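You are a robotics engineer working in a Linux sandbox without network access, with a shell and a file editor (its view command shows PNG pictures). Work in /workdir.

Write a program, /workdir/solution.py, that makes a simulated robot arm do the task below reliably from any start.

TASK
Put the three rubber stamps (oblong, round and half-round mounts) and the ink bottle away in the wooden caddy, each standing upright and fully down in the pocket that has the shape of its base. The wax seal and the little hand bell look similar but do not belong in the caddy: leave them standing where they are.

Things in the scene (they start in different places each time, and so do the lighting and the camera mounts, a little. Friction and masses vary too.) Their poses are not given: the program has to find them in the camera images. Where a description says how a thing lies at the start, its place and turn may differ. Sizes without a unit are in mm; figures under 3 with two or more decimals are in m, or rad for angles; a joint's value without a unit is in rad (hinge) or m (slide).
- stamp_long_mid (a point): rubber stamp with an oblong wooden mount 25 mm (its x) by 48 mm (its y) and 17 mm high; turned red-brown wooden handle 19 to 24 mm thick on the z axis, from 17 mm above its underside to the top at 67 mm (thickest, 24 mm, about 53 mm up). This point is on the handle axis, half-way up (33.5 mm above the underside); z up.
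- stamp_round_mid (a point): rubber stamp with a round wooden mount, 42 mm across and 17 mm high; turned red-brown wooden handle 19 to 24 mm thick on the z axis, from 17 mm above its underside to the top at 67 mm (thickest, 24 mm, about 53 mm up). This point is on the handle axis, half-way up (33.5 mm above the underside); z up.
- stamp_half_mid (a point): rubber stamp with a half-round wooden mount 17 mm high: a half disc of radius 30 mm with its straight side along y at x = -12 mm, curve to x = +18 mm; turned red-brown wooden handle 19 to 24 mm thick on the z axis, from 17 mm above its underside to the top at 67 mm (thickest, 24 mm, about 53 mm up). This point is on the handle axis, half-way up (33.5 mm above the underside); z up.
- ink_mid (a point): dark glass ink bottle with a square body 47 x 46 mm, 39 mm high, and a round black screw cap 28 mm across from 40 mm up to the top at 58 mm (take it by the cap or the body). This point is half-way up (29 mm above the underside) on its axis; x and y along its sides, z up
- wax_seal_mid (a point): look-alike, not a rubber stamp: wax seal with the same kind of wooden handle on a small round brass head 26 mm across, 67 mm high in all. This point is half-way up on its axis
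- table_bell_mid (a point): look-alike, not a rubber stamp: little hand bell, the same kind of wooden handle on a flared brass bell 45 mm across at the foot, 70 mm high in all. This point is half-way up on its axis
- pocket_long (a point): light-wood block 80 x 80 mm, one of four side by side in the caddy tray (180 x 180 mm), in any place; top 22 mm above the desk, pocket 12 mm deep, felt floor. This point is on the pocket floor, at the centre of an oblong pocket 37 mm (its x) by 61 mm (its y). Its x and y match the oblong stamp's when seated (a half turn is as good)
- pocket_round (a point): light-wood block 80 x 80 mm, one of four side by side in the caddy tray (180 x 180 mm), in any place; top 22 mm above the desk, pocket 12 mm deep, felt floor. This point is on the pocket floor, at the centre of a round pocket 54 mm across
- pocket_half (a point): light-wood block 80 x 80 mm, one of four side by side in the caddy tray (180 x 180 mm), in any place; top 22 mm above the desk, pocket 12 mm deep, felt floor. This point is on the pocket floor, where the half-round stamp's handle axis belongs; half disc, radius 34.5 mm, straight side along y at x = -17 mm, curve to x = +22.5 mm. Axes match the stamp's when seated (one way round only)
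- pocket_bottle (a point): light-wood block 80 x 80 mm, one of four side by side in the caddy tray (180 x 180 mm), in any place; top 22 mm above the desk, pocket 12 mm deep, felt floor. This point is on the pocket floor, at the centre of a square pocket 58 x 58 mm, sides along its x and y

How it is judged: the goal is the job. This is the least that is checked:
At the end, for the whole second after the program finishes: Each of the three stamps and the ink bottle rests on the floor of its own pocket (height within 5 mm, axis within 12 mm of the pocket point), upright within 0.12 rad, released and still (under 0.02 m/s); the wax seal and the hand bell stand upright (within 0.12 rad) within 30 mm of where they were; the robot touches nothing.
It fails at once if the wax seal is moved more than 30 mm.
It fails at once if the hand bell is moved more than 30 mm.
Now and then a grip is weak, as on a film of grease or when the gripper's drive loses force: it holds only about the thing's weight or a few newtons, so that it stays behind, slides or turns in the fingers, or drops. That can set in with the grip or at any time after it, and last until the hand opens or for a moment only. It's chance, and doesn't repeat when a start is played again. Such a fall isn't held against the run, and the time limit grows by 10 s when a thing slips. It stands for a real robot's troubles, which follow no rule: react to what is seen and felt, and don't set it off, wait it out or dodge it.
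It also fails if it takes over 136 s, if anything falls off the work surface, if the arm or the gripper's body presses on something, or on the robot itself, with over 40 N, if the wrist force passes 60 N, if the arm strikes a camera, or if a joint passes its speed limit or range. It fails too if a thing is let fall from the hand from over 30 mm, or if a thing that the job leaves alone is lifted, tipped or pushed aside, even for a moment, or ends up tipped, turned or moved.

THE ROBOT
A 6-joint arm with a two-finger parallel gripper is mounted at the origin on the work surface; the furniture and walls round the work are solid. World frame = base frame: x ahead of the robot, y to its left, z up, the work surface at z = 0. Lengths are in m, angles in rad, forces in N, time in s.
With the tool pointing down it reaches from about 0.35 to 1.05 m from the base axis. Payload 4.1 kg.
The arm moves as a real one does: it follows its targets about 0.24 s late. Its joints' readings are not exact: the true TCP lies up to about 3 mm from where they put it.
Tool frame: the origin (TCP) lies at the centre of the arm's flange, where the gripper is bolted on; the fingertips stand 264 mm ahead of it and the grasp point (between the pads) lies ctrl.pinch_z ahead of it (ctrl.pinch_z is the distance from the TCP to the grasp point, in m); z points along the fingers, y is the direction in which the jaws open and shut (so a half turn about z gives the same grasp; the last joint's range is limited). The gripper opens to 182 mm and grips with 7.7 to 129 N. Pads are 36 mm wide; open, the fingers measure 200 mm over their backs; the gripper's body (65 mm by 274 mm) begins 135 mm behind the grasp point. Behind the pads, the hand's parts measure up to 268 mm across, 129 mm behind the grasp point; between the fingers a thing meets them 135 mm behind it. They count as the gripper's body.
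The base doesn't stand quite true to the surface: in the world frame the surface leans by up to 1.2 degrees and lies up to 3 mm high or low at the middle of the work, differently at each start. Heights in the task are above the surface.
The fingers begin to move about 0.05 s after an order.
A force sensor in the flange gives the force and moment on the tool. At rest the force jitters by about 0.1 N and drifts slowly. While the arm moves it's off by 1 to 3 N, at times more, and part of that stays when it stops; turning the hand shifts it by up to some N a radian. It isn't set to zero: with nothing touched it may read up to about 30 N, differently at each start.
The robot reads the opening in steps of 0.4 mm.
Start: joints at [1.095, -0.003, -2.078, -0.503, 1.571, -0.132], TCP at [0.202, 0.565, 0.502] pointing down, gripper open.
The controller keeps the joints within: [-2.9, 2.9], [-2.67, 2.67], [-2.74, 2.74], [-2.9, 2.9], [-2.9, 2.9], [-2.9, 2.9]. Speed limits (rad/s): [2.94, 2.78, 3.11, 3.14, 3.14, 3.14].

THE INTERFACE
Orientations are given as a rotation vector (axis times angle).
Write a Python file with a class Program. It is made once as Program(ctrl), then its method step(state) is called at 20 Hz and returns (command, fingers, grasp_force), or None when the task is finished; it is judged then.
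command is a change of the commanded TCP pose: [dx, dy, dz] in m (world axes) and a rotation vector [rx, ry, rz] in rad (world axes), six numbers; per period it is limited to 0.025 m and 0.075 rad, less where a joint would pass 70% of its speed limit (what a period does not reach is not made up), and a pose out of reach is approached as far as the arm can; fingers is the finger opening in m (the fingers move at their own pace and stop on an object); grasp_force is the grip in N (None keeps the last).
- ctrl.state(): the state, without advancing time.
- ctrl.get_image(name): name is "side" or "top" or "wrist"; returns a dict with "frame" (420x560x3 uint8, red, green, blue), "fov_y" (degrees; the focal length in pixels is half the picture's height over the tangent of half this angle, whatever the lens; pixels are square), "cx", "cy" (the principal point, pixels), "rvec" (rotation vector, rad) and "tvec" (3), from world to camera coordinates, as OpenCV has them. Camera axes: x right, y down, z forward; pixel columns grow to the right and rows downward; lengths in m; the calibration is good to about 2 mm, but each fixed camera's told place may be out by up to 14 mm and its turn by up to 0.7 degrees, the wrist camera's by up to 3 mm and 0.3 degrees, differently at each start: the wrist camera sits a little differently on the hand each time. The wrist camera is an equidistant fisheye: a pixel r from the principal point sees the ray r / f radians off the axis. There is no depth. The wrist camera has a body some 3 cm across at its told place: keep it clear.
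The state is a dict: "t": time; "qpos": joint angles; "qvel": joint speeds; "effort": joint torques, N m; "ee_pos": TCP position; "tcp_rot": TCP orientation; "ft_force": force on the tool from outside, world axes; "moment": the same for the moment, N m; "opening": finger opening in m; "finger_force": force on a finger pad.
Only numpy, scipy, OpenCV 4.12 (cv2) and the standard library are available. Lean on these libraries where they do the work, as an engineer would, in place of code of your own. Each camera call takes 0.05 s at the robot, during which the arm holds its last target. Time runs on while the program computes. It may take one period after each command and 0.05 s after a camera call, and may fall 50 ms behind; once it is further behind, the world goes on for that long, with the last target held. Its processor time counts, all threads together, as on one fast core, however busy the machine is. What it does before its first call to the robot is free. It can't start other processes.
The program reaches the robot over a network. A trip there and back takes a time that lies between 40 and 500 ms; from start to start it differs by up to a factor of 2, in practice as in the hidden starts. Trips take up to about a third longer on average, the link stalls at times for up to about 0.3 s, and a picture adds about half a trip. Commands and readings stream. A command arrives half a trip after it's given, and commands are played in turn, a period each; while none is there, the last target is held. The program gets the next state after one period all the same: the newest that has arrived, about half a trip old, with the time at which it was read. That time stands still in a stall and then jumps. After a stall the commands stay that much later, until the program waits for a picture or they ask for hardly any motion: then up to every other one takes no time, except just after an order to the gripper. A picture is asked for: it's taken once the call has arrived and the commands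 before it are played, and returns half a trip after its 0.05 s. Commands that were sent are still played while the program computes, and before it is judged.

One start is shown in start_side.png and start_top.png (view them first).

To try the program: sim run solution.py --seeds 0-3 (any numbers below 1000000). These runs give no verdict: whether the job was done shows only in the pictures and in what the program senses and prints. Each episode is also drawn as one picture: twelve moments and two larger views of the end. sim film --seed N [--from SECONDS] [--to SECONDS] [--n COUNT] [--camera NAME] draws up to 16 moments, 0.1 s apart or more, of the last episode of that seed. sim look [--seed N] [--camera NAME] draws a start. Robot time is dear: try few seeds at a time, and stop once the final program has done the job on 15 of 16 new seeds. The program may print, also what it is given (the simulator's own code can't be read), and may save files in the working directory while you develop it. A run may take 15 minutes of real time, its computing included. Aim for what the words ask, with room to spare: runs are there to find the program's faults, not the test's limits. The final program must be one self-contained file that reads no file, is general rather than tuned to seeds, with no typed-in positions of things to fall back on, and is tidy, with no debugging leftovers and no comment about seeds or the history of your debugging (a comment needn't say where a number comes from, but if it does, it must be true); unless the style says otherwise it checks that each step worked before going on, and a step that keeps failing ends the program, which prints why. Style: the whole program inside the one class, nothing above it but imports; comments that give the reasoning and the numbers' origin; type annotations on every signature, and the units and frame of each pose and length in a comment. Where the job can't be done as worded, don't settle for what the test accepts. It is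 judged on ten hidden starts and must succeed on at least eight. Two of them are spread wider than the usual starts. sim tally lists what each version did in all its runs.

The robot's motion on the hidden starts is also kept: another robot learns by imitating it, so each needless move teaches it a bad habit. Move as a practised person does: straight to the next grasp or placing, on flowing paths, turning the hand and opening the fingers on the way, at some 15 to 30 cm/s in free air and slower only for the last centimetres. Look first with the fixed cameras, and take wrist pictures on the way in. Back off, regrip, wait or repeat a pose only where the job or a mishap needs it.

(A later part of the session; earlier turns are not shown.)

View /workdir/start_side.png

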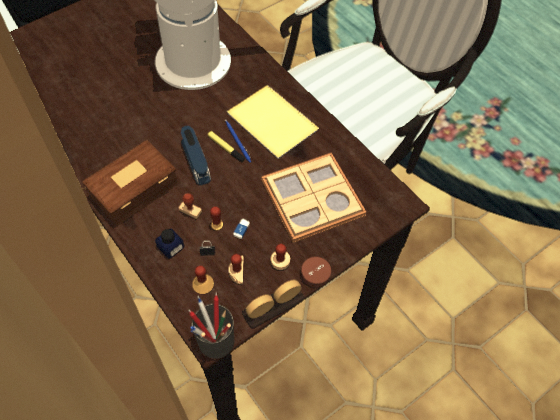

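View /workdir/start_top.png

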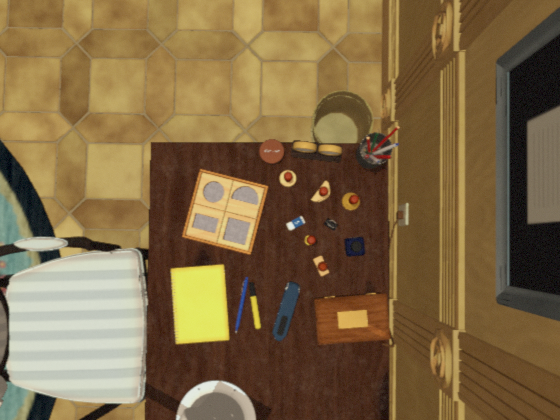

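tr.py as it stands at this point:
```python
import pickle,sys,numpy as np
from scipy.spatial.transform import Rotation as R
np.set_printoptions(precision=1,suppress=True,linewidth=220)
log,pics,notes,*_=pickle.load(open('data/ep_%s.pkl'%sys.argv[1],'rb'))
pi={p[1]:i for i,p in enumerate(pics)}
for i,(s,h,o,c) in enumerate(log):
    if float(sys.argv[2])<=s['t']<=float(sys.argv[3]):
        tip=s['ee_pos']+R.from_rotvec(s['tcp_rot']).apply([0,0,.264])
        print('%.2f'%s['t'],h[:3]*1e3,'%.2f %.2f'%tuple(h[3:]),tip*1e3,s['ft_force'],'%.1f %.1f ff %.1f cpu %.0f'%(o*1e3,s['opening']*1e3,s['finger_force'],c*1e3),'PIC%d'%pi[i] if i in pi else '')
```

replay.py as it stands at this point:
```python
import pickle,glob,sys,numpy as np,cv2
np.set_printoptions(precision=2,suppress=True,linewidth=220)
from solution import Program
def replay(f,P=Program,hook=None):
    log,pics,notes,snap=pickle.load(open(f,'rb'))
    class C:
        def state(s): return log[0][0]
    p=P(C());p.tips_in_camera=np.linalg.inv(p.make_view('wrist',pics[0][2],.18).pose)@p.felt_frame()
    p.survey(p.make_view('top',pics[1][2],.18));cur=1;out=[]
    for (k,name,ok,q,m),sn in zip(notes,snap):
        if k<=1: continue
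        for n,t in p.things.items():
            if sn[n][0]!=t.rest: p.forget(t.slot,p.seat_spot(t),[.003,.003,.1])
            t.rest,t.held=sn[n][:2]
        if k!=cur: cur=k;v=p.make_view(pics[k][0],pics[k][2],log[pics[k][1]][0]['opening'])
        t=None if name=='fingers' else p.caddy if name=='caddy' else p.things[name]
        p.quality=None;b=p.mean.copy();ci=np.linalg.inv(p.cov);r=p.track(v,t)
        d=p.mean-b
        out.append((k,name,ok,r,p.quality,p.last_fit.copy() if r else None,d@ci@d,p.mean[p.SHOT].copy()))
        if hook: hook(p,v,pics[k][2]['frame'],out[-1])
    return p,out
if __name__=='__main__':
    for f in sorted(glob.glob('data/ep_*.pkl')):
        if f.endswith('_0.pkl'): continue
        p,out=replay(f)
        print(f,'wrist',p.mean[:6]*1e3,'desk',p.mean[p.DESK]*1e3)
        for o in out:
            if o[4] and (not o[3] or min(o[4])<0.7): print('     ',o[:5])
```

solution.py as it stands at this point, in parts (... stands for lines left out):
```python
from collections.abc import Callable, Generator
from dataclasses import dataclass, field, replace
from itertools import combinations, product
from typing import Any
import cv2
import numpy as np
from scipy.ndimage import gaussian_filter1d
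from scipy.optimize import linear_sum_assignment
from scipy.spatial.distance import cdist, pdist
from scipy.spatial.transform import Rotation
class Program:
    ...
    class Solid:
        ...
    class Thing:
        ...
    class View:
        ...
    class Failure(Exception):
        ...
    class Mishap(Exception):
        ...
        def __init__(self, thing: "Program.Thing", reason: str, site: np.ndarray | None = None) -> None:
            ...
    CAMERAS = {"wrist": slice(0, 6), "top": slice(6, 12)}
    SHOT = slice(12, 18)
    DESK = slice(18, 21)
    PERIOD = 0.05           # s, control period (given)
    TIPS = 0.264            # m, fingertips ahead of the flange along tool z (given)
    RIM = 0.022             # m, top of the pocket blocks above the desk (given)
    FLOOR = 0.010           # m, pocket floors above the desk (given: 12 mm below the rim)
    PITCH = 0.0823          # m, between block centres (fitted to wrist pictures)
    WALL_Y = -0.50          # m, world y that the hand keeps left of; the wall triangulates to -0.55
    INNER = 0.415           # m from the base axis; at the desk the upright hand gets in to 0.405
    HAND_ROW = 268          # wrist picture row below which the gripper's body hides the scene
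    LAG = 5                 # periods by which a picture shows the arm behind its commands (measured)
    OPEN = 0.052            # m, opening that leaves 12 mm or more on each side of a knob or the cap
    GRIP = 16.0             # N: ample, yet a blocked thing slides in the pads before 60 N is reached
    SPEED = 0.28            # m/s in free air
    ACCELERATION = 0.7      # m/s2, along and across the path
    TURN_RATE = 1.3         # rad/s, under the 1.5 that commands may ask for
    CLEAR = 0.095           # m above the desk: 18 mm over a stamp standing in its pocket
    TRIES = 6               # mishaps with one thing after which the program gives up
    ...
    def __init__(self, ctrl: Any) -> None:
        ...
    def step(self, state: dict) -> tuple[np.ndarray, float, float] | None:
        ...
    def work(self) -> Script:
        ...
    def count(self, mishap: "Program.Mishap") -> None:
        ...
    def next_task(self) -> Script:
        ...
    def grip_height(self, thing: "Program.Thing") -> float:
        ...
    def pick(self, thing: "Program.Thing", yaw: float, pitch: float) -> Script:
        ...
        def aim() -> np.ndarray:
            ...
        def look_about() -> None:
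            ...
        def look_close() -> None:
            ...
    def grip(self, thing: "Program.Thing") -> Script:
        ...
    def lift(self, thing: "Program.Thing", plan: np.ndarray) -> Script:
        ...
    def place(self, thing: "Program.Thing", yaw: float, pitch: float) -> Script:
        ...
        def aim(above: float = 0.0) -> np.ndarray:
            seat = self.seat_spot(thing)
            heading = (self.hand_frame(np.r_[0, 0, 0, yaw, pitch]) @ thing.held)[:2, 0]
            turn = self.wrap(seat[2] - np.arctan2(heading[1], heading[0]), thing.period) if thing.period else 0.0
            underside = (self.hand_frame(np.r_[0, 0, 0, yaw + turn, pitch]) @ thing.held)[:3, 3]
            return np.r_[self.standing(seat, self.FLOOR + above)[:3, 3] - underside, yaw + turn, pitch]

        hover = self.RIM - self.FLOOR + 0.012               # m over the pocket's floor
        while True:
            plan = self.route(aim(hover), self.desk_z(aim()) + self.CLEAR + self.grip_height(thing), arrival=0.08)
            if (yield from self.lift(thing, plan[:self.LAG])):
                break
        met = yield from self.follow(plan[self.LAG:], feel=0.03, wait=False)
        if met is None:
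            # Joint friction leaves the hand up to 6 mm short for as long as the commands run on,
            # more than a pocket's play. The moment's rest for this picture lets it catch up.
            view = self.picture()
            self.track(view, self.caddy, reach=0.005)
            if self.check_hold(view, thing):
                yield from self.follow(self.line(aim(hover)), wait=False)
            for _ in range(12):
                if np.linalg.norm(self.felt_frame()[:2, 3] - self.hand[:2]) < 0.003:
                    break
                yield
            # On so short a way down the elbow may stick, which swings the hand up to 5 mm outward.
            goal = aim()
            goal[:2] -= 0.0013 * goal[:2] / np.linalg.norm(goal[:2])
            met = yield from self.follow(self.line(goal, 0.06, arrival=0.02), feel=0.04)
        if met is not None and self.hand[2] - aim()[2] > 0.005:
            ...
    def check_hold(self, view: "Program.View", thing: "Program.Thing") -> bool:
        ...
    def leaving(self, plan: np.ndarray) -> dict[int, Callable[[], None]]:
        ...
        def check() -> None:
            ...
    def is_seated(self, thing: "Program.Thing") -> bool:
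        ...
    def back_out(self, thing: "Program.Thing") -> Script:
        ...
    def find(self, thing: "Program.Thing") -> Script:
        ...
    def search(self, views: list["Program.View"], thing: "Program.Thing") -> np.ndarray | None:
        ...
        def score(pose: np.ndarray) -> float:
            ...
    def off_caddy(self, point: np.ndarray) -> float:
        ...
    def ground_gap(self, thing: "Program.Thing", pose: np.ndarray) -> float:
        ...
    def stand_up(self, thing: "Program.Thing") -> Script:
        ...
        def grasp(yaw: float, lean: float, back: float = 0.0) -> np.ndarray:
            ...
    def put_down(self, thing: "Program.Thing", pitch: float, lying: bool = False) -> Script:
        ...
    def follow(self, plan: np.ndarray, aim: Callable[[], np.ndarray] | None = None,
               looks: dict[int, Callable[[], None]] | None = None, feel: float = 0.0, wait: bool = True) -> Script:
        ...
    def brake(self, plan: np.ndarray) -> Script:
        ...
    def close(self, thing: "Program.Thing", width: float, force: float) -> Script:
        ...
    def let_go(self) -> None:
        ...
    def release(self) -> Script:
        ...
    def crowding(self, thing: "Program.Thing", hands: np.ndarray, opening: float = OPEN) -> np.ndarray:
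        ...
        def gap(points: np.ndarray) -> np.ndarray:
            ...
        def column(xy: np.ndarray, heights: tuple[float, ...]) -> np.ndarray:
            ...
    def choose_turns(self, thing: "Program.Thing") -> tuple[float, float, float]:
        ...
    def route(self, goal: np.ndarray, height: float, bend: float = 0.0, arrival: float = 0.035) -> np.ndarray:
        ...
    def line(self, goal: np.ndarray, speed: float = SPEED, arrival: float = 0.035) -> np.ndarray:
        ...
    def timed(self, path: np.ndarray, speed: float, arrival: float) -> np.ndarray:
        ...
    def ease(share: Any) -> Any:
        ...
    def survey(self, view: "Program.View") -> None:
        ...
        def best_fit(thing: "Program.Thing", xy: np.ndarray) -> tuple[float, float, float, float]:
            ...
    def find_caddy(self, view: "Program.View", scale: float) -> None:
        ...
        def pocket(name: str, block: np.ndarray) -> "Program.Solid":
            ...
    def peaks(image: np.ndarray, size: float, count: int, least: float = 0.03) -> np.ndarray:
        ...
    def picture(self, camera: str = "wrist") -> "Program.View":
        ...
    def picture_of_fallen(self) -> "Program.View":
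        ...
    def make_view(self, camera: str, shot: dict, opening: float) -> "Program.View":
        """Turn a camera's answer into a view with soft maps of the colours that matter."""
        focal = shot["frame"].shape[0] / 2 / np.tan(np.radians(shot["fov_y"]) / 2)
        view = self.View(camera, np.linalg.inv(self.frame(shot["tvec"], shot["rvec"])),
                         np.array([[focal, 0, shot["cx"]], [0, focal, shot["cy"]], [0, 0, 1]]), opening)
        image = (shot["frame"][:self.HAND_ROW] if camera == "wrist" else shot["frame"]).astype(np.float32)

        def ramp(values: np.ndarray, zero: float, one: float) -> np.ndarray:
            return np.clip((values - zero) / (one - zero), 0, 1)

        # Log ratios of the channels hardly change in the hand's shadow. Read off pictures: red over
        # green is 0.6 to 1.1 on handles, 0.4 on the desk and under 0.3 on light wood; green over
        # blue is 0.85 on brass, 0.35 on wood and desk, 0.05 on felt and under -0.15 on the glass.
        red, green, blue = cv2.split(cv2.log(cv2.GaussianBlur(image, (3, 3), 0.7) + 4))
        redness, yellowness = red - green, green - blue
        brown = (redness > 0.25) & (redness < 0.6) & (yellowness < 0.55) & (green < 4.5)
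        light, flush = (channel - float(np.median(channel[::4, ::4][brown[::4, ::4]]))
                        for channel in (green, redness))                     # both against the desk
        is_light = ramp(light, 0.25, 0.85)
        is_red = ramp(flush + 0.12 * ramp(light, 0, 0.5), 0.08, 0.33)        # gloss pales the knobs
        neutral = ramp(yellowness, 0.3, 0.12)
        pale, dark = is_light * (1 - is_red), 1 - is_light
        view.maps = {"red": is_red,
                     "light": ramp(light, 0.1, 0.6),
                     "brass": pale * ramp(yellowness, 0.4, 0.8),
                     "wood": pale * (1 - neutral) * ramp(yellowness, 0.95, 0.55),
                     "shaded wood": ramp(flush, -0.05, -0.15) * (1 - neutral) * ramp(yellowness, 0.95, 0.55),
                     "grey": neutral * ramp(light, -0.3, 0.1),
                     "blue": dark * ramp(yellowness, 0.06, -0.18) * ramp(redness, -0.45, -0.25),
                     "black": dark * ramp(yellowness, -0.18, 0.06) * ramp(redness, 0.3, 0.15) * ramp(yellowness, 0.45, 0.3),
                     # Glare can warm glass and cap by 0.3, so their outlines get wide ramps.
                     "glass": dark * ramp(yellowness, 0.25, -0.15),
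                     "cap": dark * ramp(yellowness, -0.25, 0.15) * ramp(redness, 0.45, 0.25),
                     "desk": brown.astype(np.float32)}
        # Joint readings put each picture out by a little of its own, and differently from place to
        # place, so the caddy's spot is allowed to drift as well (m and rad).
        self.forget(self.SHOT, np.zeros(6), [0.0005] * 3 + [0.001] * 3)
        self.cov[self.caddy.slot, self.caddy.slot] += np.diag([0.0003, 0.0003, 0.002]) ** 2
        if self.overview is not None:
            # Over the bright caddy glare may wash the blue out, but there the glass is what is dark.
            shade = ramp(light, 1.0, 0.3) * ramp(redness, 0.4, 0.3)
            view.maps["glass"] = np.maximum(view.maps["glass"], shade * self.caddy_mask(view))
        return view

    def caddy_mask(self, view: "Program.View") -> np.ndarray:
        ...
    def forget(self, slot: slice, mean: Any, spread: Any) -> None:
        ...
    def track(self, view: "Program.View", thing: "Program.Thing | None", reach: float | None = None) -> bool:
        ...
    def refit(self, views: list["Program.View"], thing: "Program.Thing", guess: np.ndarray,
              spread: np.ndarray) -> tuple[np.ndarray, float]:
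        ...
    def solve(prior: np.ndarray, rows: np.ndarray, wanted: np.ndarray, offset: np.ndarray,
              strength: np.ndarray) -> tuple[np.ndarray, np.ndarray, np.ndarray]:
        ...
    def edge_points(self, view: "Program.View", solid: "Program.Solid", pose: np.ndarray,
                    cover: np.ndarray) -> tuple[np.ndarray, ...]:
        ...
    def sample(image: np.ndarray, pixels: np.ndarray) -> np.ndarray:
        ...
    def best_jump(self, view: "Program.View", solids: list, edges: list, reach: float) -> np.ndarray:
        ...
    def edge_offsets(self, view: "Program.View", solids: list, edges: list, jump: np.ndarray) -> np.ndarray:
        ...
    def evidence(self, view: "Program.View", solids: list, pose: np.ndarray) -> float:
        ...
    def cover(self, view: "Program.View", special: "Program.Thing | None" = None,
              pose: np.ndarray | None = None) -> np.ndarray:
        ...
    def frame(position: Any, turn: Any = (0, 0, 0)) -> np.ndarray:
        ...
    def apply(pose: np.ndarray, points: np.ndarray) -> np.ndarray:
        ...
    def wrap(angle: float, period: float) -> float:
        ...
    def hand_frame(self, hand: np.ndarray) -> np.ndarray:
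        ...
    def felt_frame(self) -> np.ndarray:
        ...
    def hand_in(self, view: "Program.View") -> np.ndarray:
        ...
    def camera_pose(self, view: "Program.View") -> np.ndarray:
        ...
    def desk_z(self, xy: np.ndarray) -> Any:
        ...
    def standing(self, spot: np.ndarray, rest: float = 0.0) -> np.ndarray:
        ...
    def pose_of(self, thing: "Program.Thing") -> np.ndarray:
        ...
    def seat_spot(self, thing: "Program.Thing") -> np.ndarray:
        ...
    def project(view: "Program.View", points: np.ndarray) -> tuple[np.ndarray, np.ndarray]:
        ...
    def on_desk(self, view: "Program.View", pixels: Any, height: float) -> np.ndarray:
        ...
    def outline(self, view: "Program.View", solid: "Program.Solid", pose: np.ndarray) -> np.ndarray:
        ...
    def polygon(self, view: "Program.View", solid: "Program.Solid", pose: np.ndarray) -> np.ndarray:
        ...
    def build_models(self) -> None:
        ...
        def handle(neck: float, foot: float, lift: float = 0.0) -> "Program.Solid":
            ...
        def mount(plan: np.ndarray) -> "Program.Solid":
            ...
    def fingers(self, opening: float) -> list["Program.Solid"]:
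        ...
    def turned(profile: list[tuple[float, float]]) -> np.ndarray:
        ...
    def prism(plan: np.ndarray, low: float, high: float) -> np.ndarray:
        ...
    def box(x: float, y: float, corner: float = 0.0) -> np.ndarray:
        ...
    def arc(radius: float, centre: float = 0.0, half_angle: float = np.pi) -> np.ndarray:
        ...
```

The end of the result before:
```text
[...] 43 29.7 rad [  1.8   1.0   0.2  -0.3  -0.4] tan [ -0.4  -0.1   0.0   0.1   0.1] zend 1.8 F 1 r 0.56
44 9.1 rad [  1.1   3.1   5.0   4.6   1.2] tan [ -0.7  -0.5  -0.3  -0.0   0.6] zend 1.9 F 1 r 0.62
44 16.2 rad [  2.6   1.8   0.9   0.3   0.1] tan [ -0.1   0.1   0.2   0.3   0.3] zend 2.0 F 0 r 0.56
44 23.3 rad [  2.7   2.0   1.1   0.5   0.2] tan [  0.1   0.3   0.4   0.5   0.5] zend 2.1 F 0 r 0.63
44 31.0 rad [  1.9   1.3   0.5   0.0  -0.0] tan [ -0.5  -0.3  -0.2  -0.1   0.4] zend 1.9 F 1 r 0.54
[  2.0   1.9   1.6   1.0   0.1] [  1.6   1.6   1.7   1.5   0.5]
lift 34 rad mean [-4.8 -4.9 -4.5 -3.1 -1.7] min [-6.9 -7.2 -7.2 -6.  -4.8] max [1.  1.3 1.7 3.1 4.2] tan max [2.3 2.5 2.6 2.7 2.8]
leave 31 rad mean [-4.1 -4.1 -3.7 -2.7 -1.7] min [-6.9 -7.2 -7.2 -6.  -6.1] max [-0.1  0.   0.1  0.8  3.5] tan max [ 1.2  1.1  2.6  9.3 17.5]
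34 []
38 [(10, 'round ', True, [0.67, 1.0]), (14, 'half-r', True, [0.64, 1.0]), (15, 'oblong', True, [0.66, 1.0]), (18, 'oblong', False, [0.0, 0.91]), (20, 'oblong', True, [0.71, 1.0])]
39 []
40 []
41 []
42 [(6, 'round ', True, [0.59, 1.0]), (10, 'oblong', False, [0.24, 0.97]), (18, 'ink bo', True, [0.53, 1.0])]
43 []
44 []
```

```bash
cd /workdir && export OMP_NUM_THREADS=1 OPENBLAS_NUM_THREADS=1; python3 tr.py 41 4.8 7.7 | cut -c1-130 | awk '{print $1,$(NF-6),$(NF-5),$(NF-4),$(NF-3),$(NF-2),$NF}' | tr '\n' ';'; cat > t_red.py <<'E'
import pickle,numpy as np,cv2,sys
from solution import Program
T=[];G=lambda m:np.uint8(np.dstack([np.clip(m,0,1)*255]*3))
for seed,k,name in((38,18,'oblong stamp'),(42,10,'oblong stamp'),(38,14,'half-round stamp'),(38,10,'round stamp'),(42,6,'round stamp'),(38,15,'oblong stamp'),(40,10,None),(9,6,'ink bottle')):
    log,pics,notes,snap=pickle.load(open('data/ep_%s.pkl'%seed,'rb'))
    class C:
        def state(s): return log[0][0]
    p=Program(C());p.tips_in_camera=np.linalg.inv(p.make_view('wrist',pics[0][2],.18).pose)@p.felt_frame();p.survey(p.make_view('top',pics[1][2],.18))
    j=max(i for i,n in enumerate(notes) if n[0]==k);p.mean=notes[j][4].copy();name=notes[j][1]
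    for n,t in p.things.items(): t.rest=snap[j][n][0]
    v=p.make_view('wrist',pics[k][2],.052);t=p.things[name];q=np.linalg.inv(p.camera_pose(v))@p.pose_of(t);c=p.project(v,p.apply(q,np.array([[0,0,.03]])))[0][0]
    f=pics[k][2]['frame'][:268];r,g,b=cv2.split(cv2.log(cv2.GaussianBlur(f.astype(np.float32),(3,3),.7)+4));br=v.maps['desk']>0
    kn=p.project(v,p.apply(q,np.array([[0,0,.062]])))[0][0].astype(int)
    print(seed,k,'desk',np.median((r-g)[br]).round(2),np.median((g-b)[br]).round(2),'knob',f[kn[1],kn[0]],(r-g)[kn[1],kn[0]].round(2),(g-b)[kn[1],kn[0]].round(2))
    row=[cv2.resize(cv2.getRectSubPix(np.ascontiguousarray(a),(91,91),tuple(map(float,c))),None,fx=2.4,fy=2.4) for a in(f,G(v.maps['red']),G(r-g),G(g-b))];T.append(np.hstack(row))
cv2.imwrite('o.png',np.hstack([np.vstack(T[:4]),np.vstack(T[4:])])[...,::-1])
E
python3 t_red.py
```

View /workdir/o.png

```text
4.80 3.7] 0.0 52.1 ff 0.0 1;4.85 3.5] 0.0 52.1 ff 0.0 0;4.90 3.6] 0.0 46.7 ff 0.0 0;4.95 3.8] 0.0 36.4 ff 0.0 0;5.00 4.3] 0.0 24.9 ff 0.5 0;5.05 0.0 23.4 ff 16.0 cpu PIC4;5.22 2.6] 0.0 23.4 ff 8.9 0;5.28 3.5] 0.0 24.1 ff 2.4 0;5.33 3.4] 52.0 24.1 ff 2.0 0;5.38 3.6] 52.0 24.1 ff 1.9 0;5.42 3.5] 52.0 24.1 ff 1.9 0;5.47 3.8] 0.0 29.5 ff 0.0 0;5.53 3.7] 0.0 39.4 ff 0.0 0;5.58 3.7] 0.0 47.5 ff 0.0 0;5.62 3.5] 0.0 45.2 ff 0.0 0;5.67 3.8] 0.0 36.0 ff 0.0 0;5.72 4.3] 0.0 24.9 ff 0.6 0;5.78 0.0 23.4 ff 16.0 cpu PIC5;5.95 3.6] 0.0 23.4 ff 8.9 0;6.00 3.6] 0.0 24.1 ff 2.3 0;6.05 3.2] 52.0 24.1 ff 1.9 1;6.10 3.5] 52.0 24.1 ff 1.8 0;6.15 3.6] 52.0 24.1 ff 1.8 0;6.20 3.6] 0.0 29.5 ff 0.0 0;6.25 3.5] 0.0 39.4 ff 0.0 0;6.30 3.6] 0.0 47.5 ff 0.0 0;6.35 3.2] 0.0 45.2 ff 0.0 0;6.40 3.7] 0.0 36.0 ff 0.0 0;6.45 3.9] 0.0 24.9 ff 0.4 0;6.50 0.0 23.4 ff 16.0 cpu PIC6;6.67 3.6] 0.0 23.4 ff 12.0 0;6.72 3.5] 0.0 23.7 ff 4.4 1;6.77 3.5] 52.0 23.7 ff 3.9 0;6.82 3.5] 52.0 23.7 ff 3.8 0;6.87 3.4] 52.0 23.7 ff 3.8 0;6.92 3.6] 0.0 29.1 ff 0.0 0;6.97 3.2] 0.0 39.4 ff 0.0 0;7.02 3.3] 0.0 47.5 ff 0.0 0;7.07 3.6] 0.0 45.2 ff 0.0 0;7.12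 3.8] 0.0 36.0 ff 0.0 0;7.17 3.6] 0.0 24.9 ff 0.2 1;7.22 0.0 23.4 ff 16.0 cpu PIC7;7.39 3.9] 0.0 23.4 ff 16.0 0;7.44 3.5] 0.0 23.4 ff 16.0 0;7.49 3.7] 0.0 23.4 ff 16.0 0;7.54 ] 0.0 23.4 ff 16.0 0;7.59 16.6] 0.0 23.4 ff 16.0 0;7.64 20.4] 0.0 23.4 ff 16.0 1;7.69 11.4] 0.0 23.4 ff 16.0 0;38 18 desk 0.36 0.36 knob [86 45 29] 0.59 0.45
42 10 desk 0.34 0.37 knob [66 38 23] 0.53 0.41
38 14 desk 0.34 0.39 knob [140  67  44] 0.72 0.42
38 10 desk 0.33 0.39 knob [154  69  42] 0.77 0.45
42 6 desk 0.32 0.36 knob [76 45 30] 0.54 0.35
38 15 desk 0.39 0.31 knob [130  71  45] 0.64 0.44
40 10 desk 0.39 0.3 knob [91 42 22] 0.74 0.48
9 6 desk 0.32 0.4 knob [46 35 27] 0.2 0.24
```

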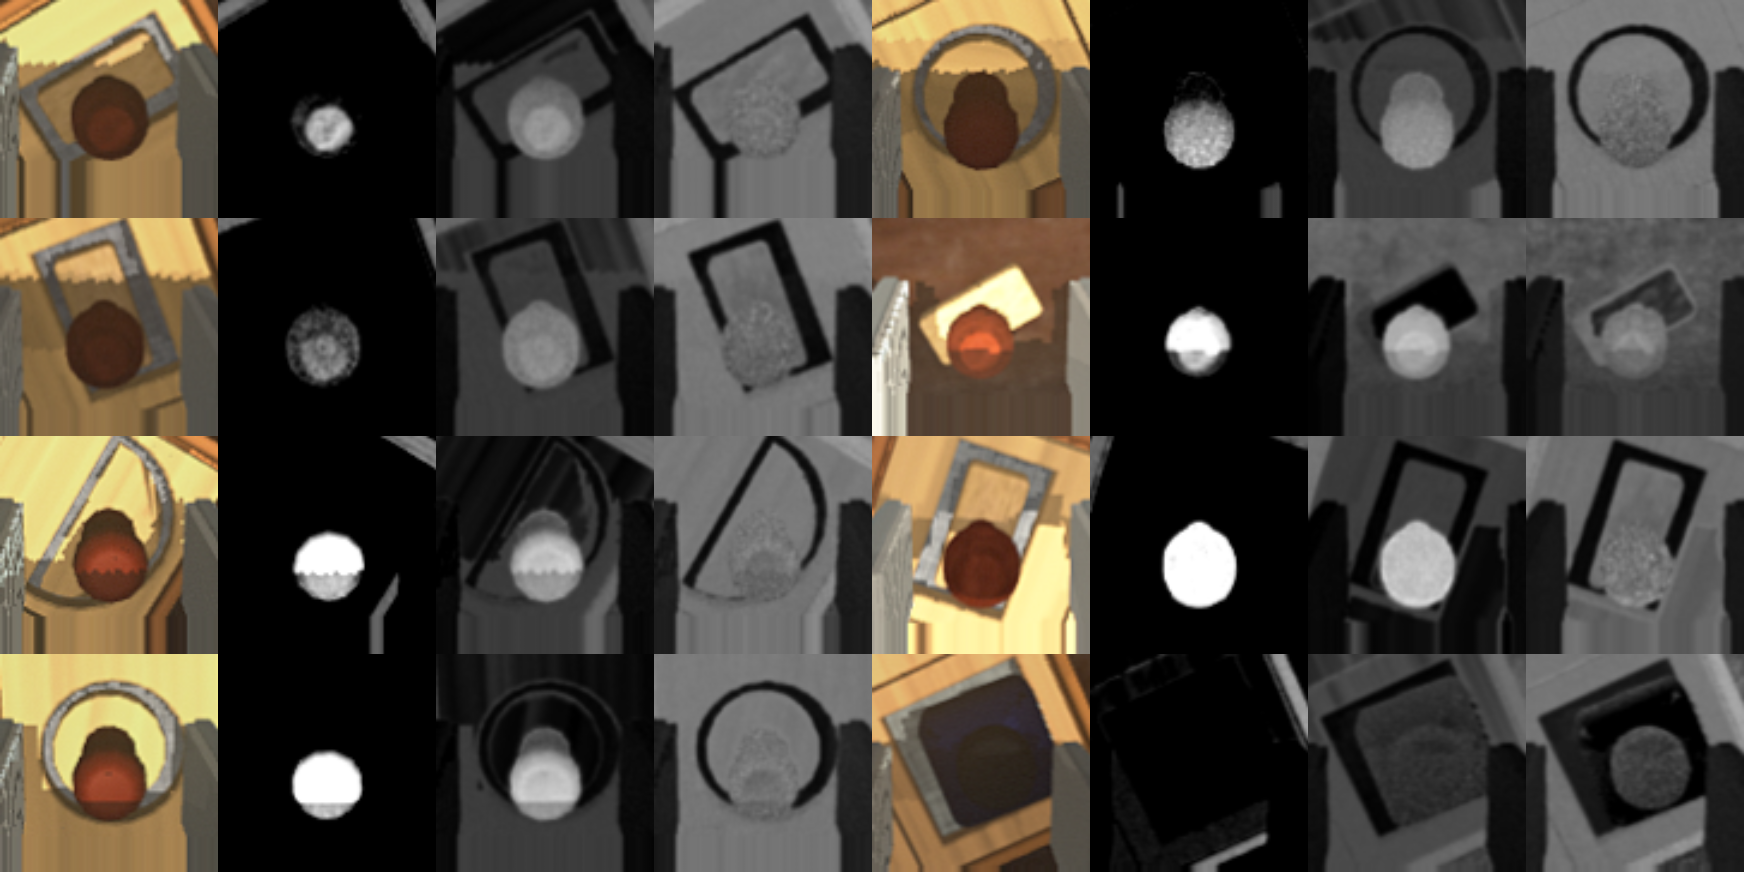

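```bash
cd /workdir && export OMP_NUM_THREADS=1 OPENBLAS_NUM_THREADS=1; python3 - <<'E'
s=open('solution.py').read()
def rep(a,b):
    global s
    assert s.count(a)==1,(s.count(a),a)
    s=s.replace(a,b)
rep('''            # Over the bright caddy glare may wash the blue out, but there the glass is what is dark.
            shade = ramp(light, 1.0, 0.3) * ramp(redness, 0.4, 0.3)
            view.maps["glass"] = np.maximum(view.maps["glass"], shade * self.caddy_mask(view))
''','''            # Over the bright caddy, glare may wash colours out, but what is dark there is glass or handle.
            shade, warm = ramp(light, 1.0, 0.3) * self.caddy_mask(view), ramp(redness, 0.28, 0.4)
            view.maps["glass"] = np.maximum(view.maps["glass"], shade * (1 - warm))
            view.maps["red"] = np.maximum(is_red, shade * warm)
''')
rep('''            # On so short a way down the elbow may stick, which swings the hand up to 5 mm outward.
            goal = aim()
            goal[:2] -= 0.0013 * goal[:2] / np.linalg.norm(goal[:2])
            met = yield from self.follow(self.line(goal, 0.06, arrival=0.02), feel=0.04)
''','''            met = yield from self.follow(self.line(aim(), 0.06, arrival=0.02), feel=0.04)
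''')
rep('''            seat = self.seat_spot(thing)
            heading =''','''            seat = self.seat_spot(thing)
            # On the short way down the elbow may stick and swing the hand 4 mm outward; split that.
            seat[:2] *= 1 - 0.0018 / np.hypot(*seat[:2])
            heading =''')
rep("TRIES = 6 ","TRIES = 8 ")
open('solution.py','w').write(s)
E
sed -i "s/for f in sorted(glob.glob('data\/ep_\*.pkl')):/for f in ['data\/ep_%d.pkl'%s for s in (6,7,8,9,10,11,12,13,34,38,39,40,41,42,43,44)]:/; s/if o\[4\] and (not o\[3\] or min(o\[4\])<0.7)/if o[4] and o[1]!='caddy' and (not o[3] or min(o[4])<0.8)/" replay.py; python3 replay.py | cut -c1-100; python3 t_search.py | cut -c1-170; sed -n 1,330p solution.py
```

```text
data/ep_6.pkl wrist [-0.72 -0.91  0.65  1.26  1.66  2.76] desk [  3.74 -13.     4.19]
      (3, 'ink bottle', True, True, [1.0, 0.79])
      (4, 'ink bottle', True, True, [0.94, 0.43])
data/ep_7.pkl wrist [ 1.25 -0.18  0.79  4.2  -0.41  3.84] desk [ 4.62 11.4  16.26]
      (11, 'ink bottle', True, True, [1.0, 0.79])
      (12, 'ink bottle', True, True, [1.0, 0.5])
data/ep_8.pkl wrist [ 1.93 -0.84 -0.37  2.37 -3.38 -0.56] desk [-0.3  -2.45  1.74]
      (12, 'ink bottle', True, True, [1.0, 0.48])
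      (14, 'ink bottle', True, True, [1.0, 0.78])
      (15, 'ink bottle', True, True, [0.94, 0.39])
data/ep_9.pkl wrist [-0.51 -0.14 -0.25  0.51 -1.53  0.33] desk [ -1.89 -12.97  -2.99]
      (4, 'ink bottle', True, True, [0.75, 1.0])
      (6, 'ink bottle', False, True, [0.68, 0.98])
data/ep_10.pkl wrist [ 2.15 -2.15 -0.78 -0.19  1.93  3.67] desk [  0.91 -11.87   8.89]
data/ep_11.pkl wrist [ 0.34 -1.78 -1.76  3.55 -4.8   0.96] desk [-3.12 13.2  -2.3 ]
data/ep_12.pkl wrist [0.4  0.18 1.12 1.2  1.83 0.71] desk [  1.01  13.94 -12.28]
data/ep_13.pkl wrist [-0.69 -1.22  0.2  -3.55 -2.63  0.72] desk [ 1.2  -8.83  1.53]
      (4, 'ink bottle', True, True, [0.76, 0.56])
      (6, 'ink bottle', True, True, [0.97, 0.7])
data/ep_34.pkl wrist [ 1.95 -2.28 -0.4   0.36 -2.52  1.69] desk [-1.93 -1.02  4.63]
data/ep_38.pkl wrist [ 0.07 -1.35 -0.15  2.91 -0.82 -0.3 ] desk [ -0.94  14.34 -11.65]
      (4, 'ink bottle', True, True, [0.67, 1.0])
      (15, 'oblong stamp', True, True, [0.66, 1.0])
data/ep_39.pkl wrist [-0.56  1.02  0.88  2.53 -0.64  2.42] desk [ 5.44 14.49 20.  ]
data/ep_40.pkl wrist [ 2.28 -0.25 -0.72  2.96  0.81  1.52] desk [ -1.23 -12.32 -10.94]
      (12, 'ink bottle', True, True, [1.0, 0.79])
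data/ep_41.pkl wrist [ 0.69  0.95  0.89  2.53 -1.99  0.34] desk [ -0.4    6.82 -17.47]
data/ep_42.pkl wrist [ 1.56 -1.07  0.72 -1.72  0.11  2.56] desk [ 4.32  2.52 12.9 ]
      (18, 'ink bottle', True, True, [0.61, 1.0])
data/ep_43.pkl wrist [ 0.6   2.09  0.26  2.05 -1.45 -1.  ] desk [ 2.38  6.95 -0.62]
data/ep_44.pkl wrist [ 2.71 -0.49  0.02  5.14 -2.54  0.35] desk [ -2.16  11.07 -14.43]
32 10 11 [(1591, 1.41), (1715, 1.41), (1994, 1.51), (2011, 1.51)] ([[0.537, -0.842, 0.062], [0.556, -0.085, 0.017]], np.float64(-0.0029)) 0.4
32 12 13 [(2301, 1.58), (2385, 1.59), (2498, 1.59), (2522, 1.59)] ([[0.536, -0.844, -0.019], [0.555, -0.084, 0.02]], np.float64(-0.0004)) 0.4
29 6 7 [(1302, 1.87), (1733, 1.85), (1739, 1.85), (1740, 1.85)] ([[-0.1, 0.955, -0.279], [0.585, -0.118, 0.028]], np.float64(-0.0019)) 0.7
30 17 18 [(2157, 1.5), (2227, 1.39), (2256, 1.38), (2281, 1.39)] ([[0.953, -0.241, 0.184], [0.582, -0.347, 0.009]], np.float64(-0.0053)) 0.9
31 19 20 [(2776, 1.63), (2852, 1.63), (2868, 1.63), (2910, 1.63)] ([[-0.058, 0.997, -0.055], [0.535, -0.293, 0.026]], np.float64(0.0057)) 0.7
25 21 22 [(2907, 1.71), (3037, 1.68), (3043, 1.68), (3050, 1.68)] ([[0.594, 0.797, -0.11], [0.45, -0.302, 0.026]], np.float64(0.0039)) 0.9
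26 18 19 [(1703, 1.35), (1711, 1.36), (1712, 1.36), (1738, 1.37)] ([[0.883, -0.425, 0.201], [0.475, -0.254, 0.022]], np.float64(0.0019)) 0.3
27 17 18 [(2005, 1.71), (2011, 1.71), (2034, 1.71), (2037, 1.71)] ([[-0.515, 0.847, -0.136], [0.431, -0.235, 0.023]], np.float64(0.0011)) 0.4
24 6 7 [(737, 0.15), (941, 1.44), (984, 1.44), (1095, 1.67)] ([[-0.871, -0.481, -0.1], [0.552, -0.077, 0.027]], np.float64(-0.0034)) 0.2
28 10 11 [(1745, 1.79), (1841, 1.92), (2213, 1.65), (2514, 1.69)] ([[-0.292, 0.949, -0.119], [0.569, -0.237, 0.026]], np.float64(-0.0039)) 0.2
from collections.abc import Callable, Generator
from dataclasses import dataclass, field, replace
from itertools import combinations, product
from typing import Any

import cv2
import numpy as np
from scipy.ndimage import gaussian_filter1d
from scipy.optimize import linear_sum_assignment
from scipy.spatial.distance import cdist, pdist
from scipy.spatial.transform import Rotation


class Program:
    """Puts the three stamps and the ink bottle into their pockets in the caddy.

    The top camera finds and names everything. Wrist pictures taken on the way refine that:
    each thing is a few convex solids whose outlines are fitted to colour edges, and one Kalman
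    filter holds the things' places, the lean of the desk and the errors of the camera mounts.
    A thing that slips or will not go in is found again, stood up if it fell over, and retaken.

    Units are m, rad, s and N. Positions are in the world frame unless a comment says otherwise.
    A "pose" is a 4x4 matrix. A thing's own frame has its origin on its axis at its underside,
    z up the axis. The "tip frame" has the tool's axes and its origin between the fingertips.
    A "spot" is world [x, y, yaw] on the desk. A "hand pose" is [x, y, z, yaw, pitch]: the tip
    frame's origin, the heading of its x axis, and a tilt about the jaw axis (0 points down).
    """

    @dataclass(eq=False)
    class Solid:
        """A convex part of one colour."""
        points: np.ndarray                  # m, in its thing's frame; the part is their convex hull
        colour: str                         # key of the colour map that shows it
        hollow: bool = False                # a pocket: what shows is the floor seen through the rim

    @dataclass(eq=False)
    class Thing:
        """Something on the desk and what is known of it."""
        name: str
        solids: list                        # the part that is gripped comes first
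        slot: slice                         # where its spot lies in the filter's state
        period: float                       # rad of yaw after which it looks the same; 0 if round
        rest: float = 0.0                   # m, its underside above the desk
        seat: np.ndarray | None = None      # its pocket: [x (m), y (m), yaw] in the caddy's frame
        held: np.ndarray | None = None      # its pose in the tip frame while it is gripped
        fallen: np.ndarray | None = None    # its world pose while it is not upright
        lost_at: np.ndarray | None = None   # world x, y (m) at which to look for it, if it is lost
        mishaps: int = 0

    @dataclass(eq=False)
    class View:
        """One picture with its told calibration."""
        camera: str
        pose: np.ndarray                    # camera frame to world
        matrix: np.ndarray                  # 3x3 camera matrix, pixels
        opening: float                      # m, finger opening when it was taken
        maps: dict = field(default_factory=dict)    # colour name -> image of 0..1

    class Failure(Exception):
        """A step that cannot be completed; the message says why."""

    class Mishap(Exception):
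        """Something went wrong with a thing, so that it has to be found and taken again."""

        def __init__(self, thing: "Program.Thing", reason: str, site: np.ndarray | None = None) -> None:
            super().__init__(f"the {thing.name} {reason}")
            self.thing = thing
            self.site = site                # world x, y (m) at which it left the hand, if it did

    Script = Generator[None, None, Any]     # a routine that yields once per control period

    # Layout of the filter's state. A camera's error is a shift (m) and a turn (rad) in its own
    # frame; SHOT is the same for the latest picture alone; DESK is the surface's world z (m) at
    # the caddy and its slopes along world x and y. The things' spots follow.
    CAMERAS = {"wrist": slice(0, 6), "top": slice(6, 12)}
    SHOT = slice(12, 18)
    DESK = slice(18, 21)

    PERIOD = 0.05           # s, control period (given)
    TIPS = 0.264            # m, fingertips ahead of the flange along tool z (given)
    RIM = 0.022             # m, top of the pocket blocks above the desk (given)
    FLOOR = 0.010           # m, pocket floors above the desk (given: 12 mm below the rim)
    PITCH = 0.0823          # m, between block centres (fitted to wrist pictures)
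    WALL_Y = -0.50          # m, world y that the hand keeps left of; the wall triangulates to -0.55
    INNER = 0.415           # m from the base axis; at the desk the upright hand gets in to 0.405
    HAND_ROW = 268          # wrist picture row below which the gripper's body hides the scene
    LAG = 5                 # periods by which a picture shows the arm behind its commands (measured)
    OPEN = 0.052            # m, opening that leaves 12 mm or more on each side of a knob or the cap
    GRIP = 16.0             # N: ample, yet a blocked thing slides in the pads before 60 N is reached
    SPEED = 0.28            # m/s in free air
    ACCELERATION = 0.7      # m/s2, along and across the path
    TURN_RATE = 1.3         # rad/s, under the 1.5 that commands may ask for
    CLEAR = 0.095           # m above the desk: 18 mm over a stamp standing in its pocket
    TRIES = 8               # mishaps with one thing after which the program gives up

    # ------------------------------------------------------------------ interface

    def __init__(self, ctrl: Any) -> None:
        self.ctrl = ctrl
        self.build_models()
        self.state = ctrl.state()
        self.sent = self.frame(self.state["ee_pos"], self.state["tcp_rot"])     # flange target, world
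        tips = self.felt_frame()
        self.hand = np.r_[tips[:3, 3], np.arctan2(tips[1, 0], tips[0, 0]), 0]   # commanded hand pose
        self.opening, self.force = self.OPEN, self.GRIP                         # m and N, commanded
        self.load = None                    # the thing in the hand
        self.width = 0.0                    # m, the opening at which it was gripped
        self.unchecked = None               # the thing just let go, until it is seen in its pocket
        self.todo = []                      # the things not yet seen in their pockets
        self.overview = None                # the top picture, and in its pixels:
        self.pen_cup = self.clutter = self.bare = None      # the cup, other things' outlines, free places
        self.tips_in_camera = None          # pose of the tip frame in the wrist camera's told frame
        self.fallen_views = []              # the pictures in which a fallen thing was found
        self.script = self.work()

    def step(self, state: dict) -> tuple[np.ndarray, float, float] | None:
        """One control period: run the script to its next hand pose and send the change."""
        self.state = state
        try:
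            next(self.script)
        except StopIteration:
            return None
        except self.Failure as failure:
            print(f"Stopped: {failure}.")
            return None
        flange = self.hand_frame(self.hand) @ self.frame([0, 0, -self.TIPS])
        turn = Rotation.from_matrix(flange[:3, :3] @ self.sent[:3, :3].T).as_rotvec()
        command, self.sent = np.r_[flange[:3, 3] - self.sent[:3, 3], turn], flange
        return command, self.opening, self.force

    # -------------------------------------------------------------------- the job

    def work(self) -> Script:
        """The whole job."""
        # The arm is still at rest, so this picture's calibration gives the camera's told mount.
        self.tips_in_camera = np.linalg.inv(self.picture().pose) @ self.felt_frame()
        self.survey(self.picture("top"))
        self.todo = [thing for thing in self.things.values() if thing.seat is not None]
        while self.todo:
            try:
                yield from self.next_task()
            except self.Mishap as mishap:
                self.count(mishap)
                mishap.thing.lost_at = self.pose_of(mishap.thing)[:2, 3] if mishap.site is None else mishap.site
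        print("All four things are in their pockets.")

    def count(self, mishap: "Program.Mishap") -> None:
        """Report a mishap, and give up if its thing has had too many."""
        mishap.thing.mishaps += 1
        if mishap.thing.mishaps >= self.TRIES:
            raise self.Failure(f"{mishap}, after {self.TRIES} tries")
        print(f"{self.state['t']:.1f} s: {mishap}.")

    def next_task(self) -> Script:
        """Do what is most pressing: the aftermath of a mishap, else the next thing."""
        waiting = [thing for thing in self.todo if thing is not self.unchecked]
        if not waiting:
            plan = self.line(self.hand + [0, 0, 0.075, 0, 0])
            yield from self.follow(plan, looks=self.leaving(plan))
            return
        # Nearest the caddy first: fewer things then stand under the later carries.
        thing = min(waiting, key=lambda t: (t.lost_at is None, -t.mishaps,
                                            np.linalg.norm(self.mean[t.slot][:2] - self.desk_origin)))
        if self.load is not None:
            yield from self.back_out(self.load)
        elif thing.lost_at is not None:
            yield from self.find(thing)
        elif thing.fallen is not None:
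            yield from self.stand_up(thing)
        elif self.is_seated(thing):
            self.todo.remove(thing)
        else:
            taking, placing, pitch = self.choose_turns(thing)
            yield from self.pick(thing, taking, pitch)
            yield from self.place(thing, placing, pitch)

    def grip_height(self, thing: "Program.Thing") -> float:
        """Fingertips above the thing's underside (m): well down a handle, 5 mm over the bottle's body."""
        return 0.044 if thing is self.bottle else 0.030

    def pick(self, thing: "Program.Thing", yaw: float, pitch: float) -> Script:
        """Go to a standing thing and grip its handle or cap, with the hand at `yaw` and `pitch` (rad)."""
        def aim() -> np.ndarray:
            return np.r_[self.apply(self.pose_of(thing), np.array([0, 0, self.grip_height(thing)])), yaw, pitch]

        def look_about() -> None:
            view = self.picture()
            if not self.track(view, self.caddy):
                raise self.Mishap(thing, "cannot be aimed at, as the wrist camera misses the caddy")
            for other in self.things.values():
                self.track(view, other)
            if pitch == 0 and np.hypot(*aim()[:2]) < self.INNER - 0.012:
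                raise self.Mishap(thing, "proves to stand too near the base for the upright hand")

        def look_close() -> None:
            view = self.picture()
            if first:
                self.track(view, None)
            self.track(view, self.caddy)
            if not self.track(view, thing):
                raise self.Mishap(thing, "is not seen where it should stand")

        # Until the wrist camera has seen the caddy, all places may be out by the top camera's
        # 3 cm. The first path is bowed outward, over the caddy and clear of the arm's inner reach,
        # and comes in higher, to leave room for the correction.
        first = self.cov[self.caddy.slot, self.caddy.slot][0, 0] > 0.005 ** 2
        plan = self.route(aim(), self.desk_z(aim()) + self.CLEAR + 0.008 + 0.03 * first, bend=0.07 * first)
        # The fingers hide the thing until they are within about 10 mm of being over it.
        over = int(np.argmax(np.linalg.norm(plan[:, :2] - plan[-1, :2], axis=1) < 0.010))
        looks = {min(over + self.LAG, len(plan) - 3): look_close} | self.leaving(plan)
        if first:
            passing = int(np.argmin(np.linalg.norm(plan[:, :2] - self.desk_origin, axis=1)))
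            looks[min(passing + self.LAG + 3, over)] = look_about
        self.opening = self.OPEN
        if (yield from self.follow(plan, aim, looks, feel=0.05)) is not None:
            raise self.Mishap(thing, "was met too soon by the fingers")
        yield from self.grip(thing)

    def grip(self, thing: "Program.Thing") -> Script:
        """Close on the standing thing between the fingers, and see how it is held."""
        yield from self.close(thing, 0.028 if thing is self.bottle else 0.024, self.GRIP)
        # Closing centres the thing in the jaws and may turn it (m, m, rad).
        self.cov[thing.slot, thing.slot] += np.diag([0.0015, 0.0015, 0.1]) ** 2
        view = self.picture()
        self.track(view, thing, reach=0.003)
        thing.held, self.load = np.linalg.inv(self.hand_in(view)) @ self.pose_of(thing), thing

    def lift(self, thing: "Program.Thing", plan: np.ndarray) -> Script:
        """Play the upright start of a carry. If the grip fades, grip anew and return False."""
        start = self.hand
        for hand in plan:
            if self.state["finger_force"] < 0.75 * self.force:
                self.count(self.Mishap(thing, "is gripped too weakly"))
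                yield from self.follow(self.line(start))
                yield from self.release()
                yield from self.grip(thing)
                return False
            self.hand = hand
            yield
        return True

    def place(self, thing: "Program.Thing", yaw: float, pitch: float) -> Script:
        """Carry the gripped thing into its pocket, with the hand at about `yaw` and at `pitch` (rad)."""
        def aim(above: float = 0.0) -> np.ndarray:
            seat = self.seat_spot(thing)
            # On the short way down the elbow may stick and swing the hand 4 mm outward; split that.
            seat[:2] *= 1 - 0.0018 / np.hypot(*seat[:2])
            heading = (self.hand_frame(np.r_[0, 0, 0, yaw, pitch]) @ thing.held)[:2, 0]
            turn = self.wrap(seat[2] - np.arctan2(heading[1], heading[0]), thing.period) if thing.period else 0.0
            underside = (self.hand_frame(np.r_[0, 0, 0, yaw + turn, pitch]) @ thing.held)[:3, 3]
            return np.r_[self.standing(seat, self.FLOOR + above)[:3, 3] - underside, yaw + turn, pitch]

        hover = self.RIM - self.FLOOR + 0.012               # m over the pocket's floor
        while True:
            plan = self.route(aim(hover), self.desk_z(aim()) + self.CLEAR + self.grip_height(thing), arrival=0.08)
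            if (yield from self.lift(thing, plan[:self.LAG])):
                break
        met = yield from self.follow(plan[self.LAG:], feel=0.03, wait=False)
        if met is None:
            # Joint friction leaves the hand up to 6 mm short for as long as the commands run on,
            # more than a pocket's play. The moment's rest for this picture lets it catch up.
            view = self.picture()
            self.track(view, self.caddy, reach=0.005)
            if self.check_hold(view, thing):
                yield from self.follow(self.line(aim(hover)), wait=False)
            for _ in range(12):
                if np.linalg.norm(self.felt_frame()[:2, 3] - self.hand[:2]) < 0.003:
                    break
                yield
            met = yield from self.follow(self.line(aim(), 0.06, arrival=0.02), feel=0.04)
        if met is not None and self.hand[2] - aim()[2] > 0.005:
            raise self.Mishap(thing, "does not go down into its pocket")
        yield from self.release()
        self.forget(thing.slot, self.seat_spot(thing), [0.003, 0.003, 0.1])
        thing.rest, self.unchecked = self.FLOOR, thing

    def check_hold(self, view: "Program.View", thing: "Program.Thing") -> bool:
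        """See whether the gripped thing has slid or turned in the fingers; if so, note how."""
        hand = self.hand_in(view)
        # A handle can slide 20 mm down the pads, or be pushed 12 mm up them.
        slid = max((hand @ self.frame([0, 0, slide]) @ thing.held for slide in np.arange(-0.012, 0.021, 0.002)),
                   key=lambda pose: self.evidence(view, thing.solids[:1], pose))
        pose, quality = self.refit([view], thing, slid, np.array([0.0005, 0.0005, 0.004, 0.02, 0.02, 0.1]))
        change = np.linalg.inv(hand @ thing.held) @ pose
        twist = abs(np.arctan2(change[1, 0], change[0, 0])) if thing.period else 0.0
        self.last_hold = (round(change[2, 3] * 1000, 1), round(twist, 2), round(quality, 2))
        moved = quality > 0.6 and (abs(change[2, 3]) > 0.005 or twist > 0.1)
        if moved:
            thing.held = np.linalg.inv(hand) @ pose
        return moved

    def leaving(self, plan: np.ndarray) -> dict[int, Callable[[], None]]:
        """The look that checks the last placing, keyed by when the plan has lifted the fingers off."""
        def check() -> None:
            thing, self.unchecked = self.unchecked, None
            view = self.picture()
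            self.track(view, self.caddy)
            if not (self.track(view, thing, reach=0.006) and self.is_seated(thing)):
                raise self.Mishap(thing, "is not seen down in its pocket")
            self.todo.remove(thing)

        if self.unchecked is None:
            return {}
        return {min(int(np.argmax(plan[:, 2] > self.hand[2] + 0.025)) + self.LAG - 1, len(plan) - 1): check}

    def is_seated(self, thing: "Program.Thing") -> bool:
        """Whether the thing, as now believed, stands on the floor of its own pocket."""
        error = self.mean[thing.slot] - self.seat_spot(thing)
        return bool(thing.rest == self.FLOOR and np.hypot(*error[:2]) < 0.009
                    and (not thing.period or abs(self.wrap(error[2], thing.period)) < 0.35))

    # ------------------------------------------------------------------- recovery

    def back_out(self, thing: "Program.Thing") -> Script:
        """Lift a thing that would not go in, and stand it on the desk to be taken afresh."""
        yield from self.follow(self.line(self.hand + [0, 0, 0.03, 0, 0]))
        self.check_hold(self.picture(), thing)
        yield from self.put_down(thing, self.hand[4])

    def find(self, thing: "Program.Thing") -> Script:
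        """Find a lost thing again, however it has come to rest."""
        site, thing.fallen, self.opening = thing.lost_at, None, self.OPEN
        above = max(self.hand[2], self.desk_z(site) + self.CLEAR)
        yield from self.follow(self.line(np.r_[self.hand[:2], above, self.hand[3:]]))
        # Mostly it has just stayed behind, or stands where it was put down.
        self.cov[thing.slot, thing.slot] += np.diag([0.005, 0.005, 0.2]) ** 2
        if thing.mishaps < 3 and thing.rest == 0 and self.track(self.picture(), thing, reach=0.012):
            thing.lost_at = None
            return
```

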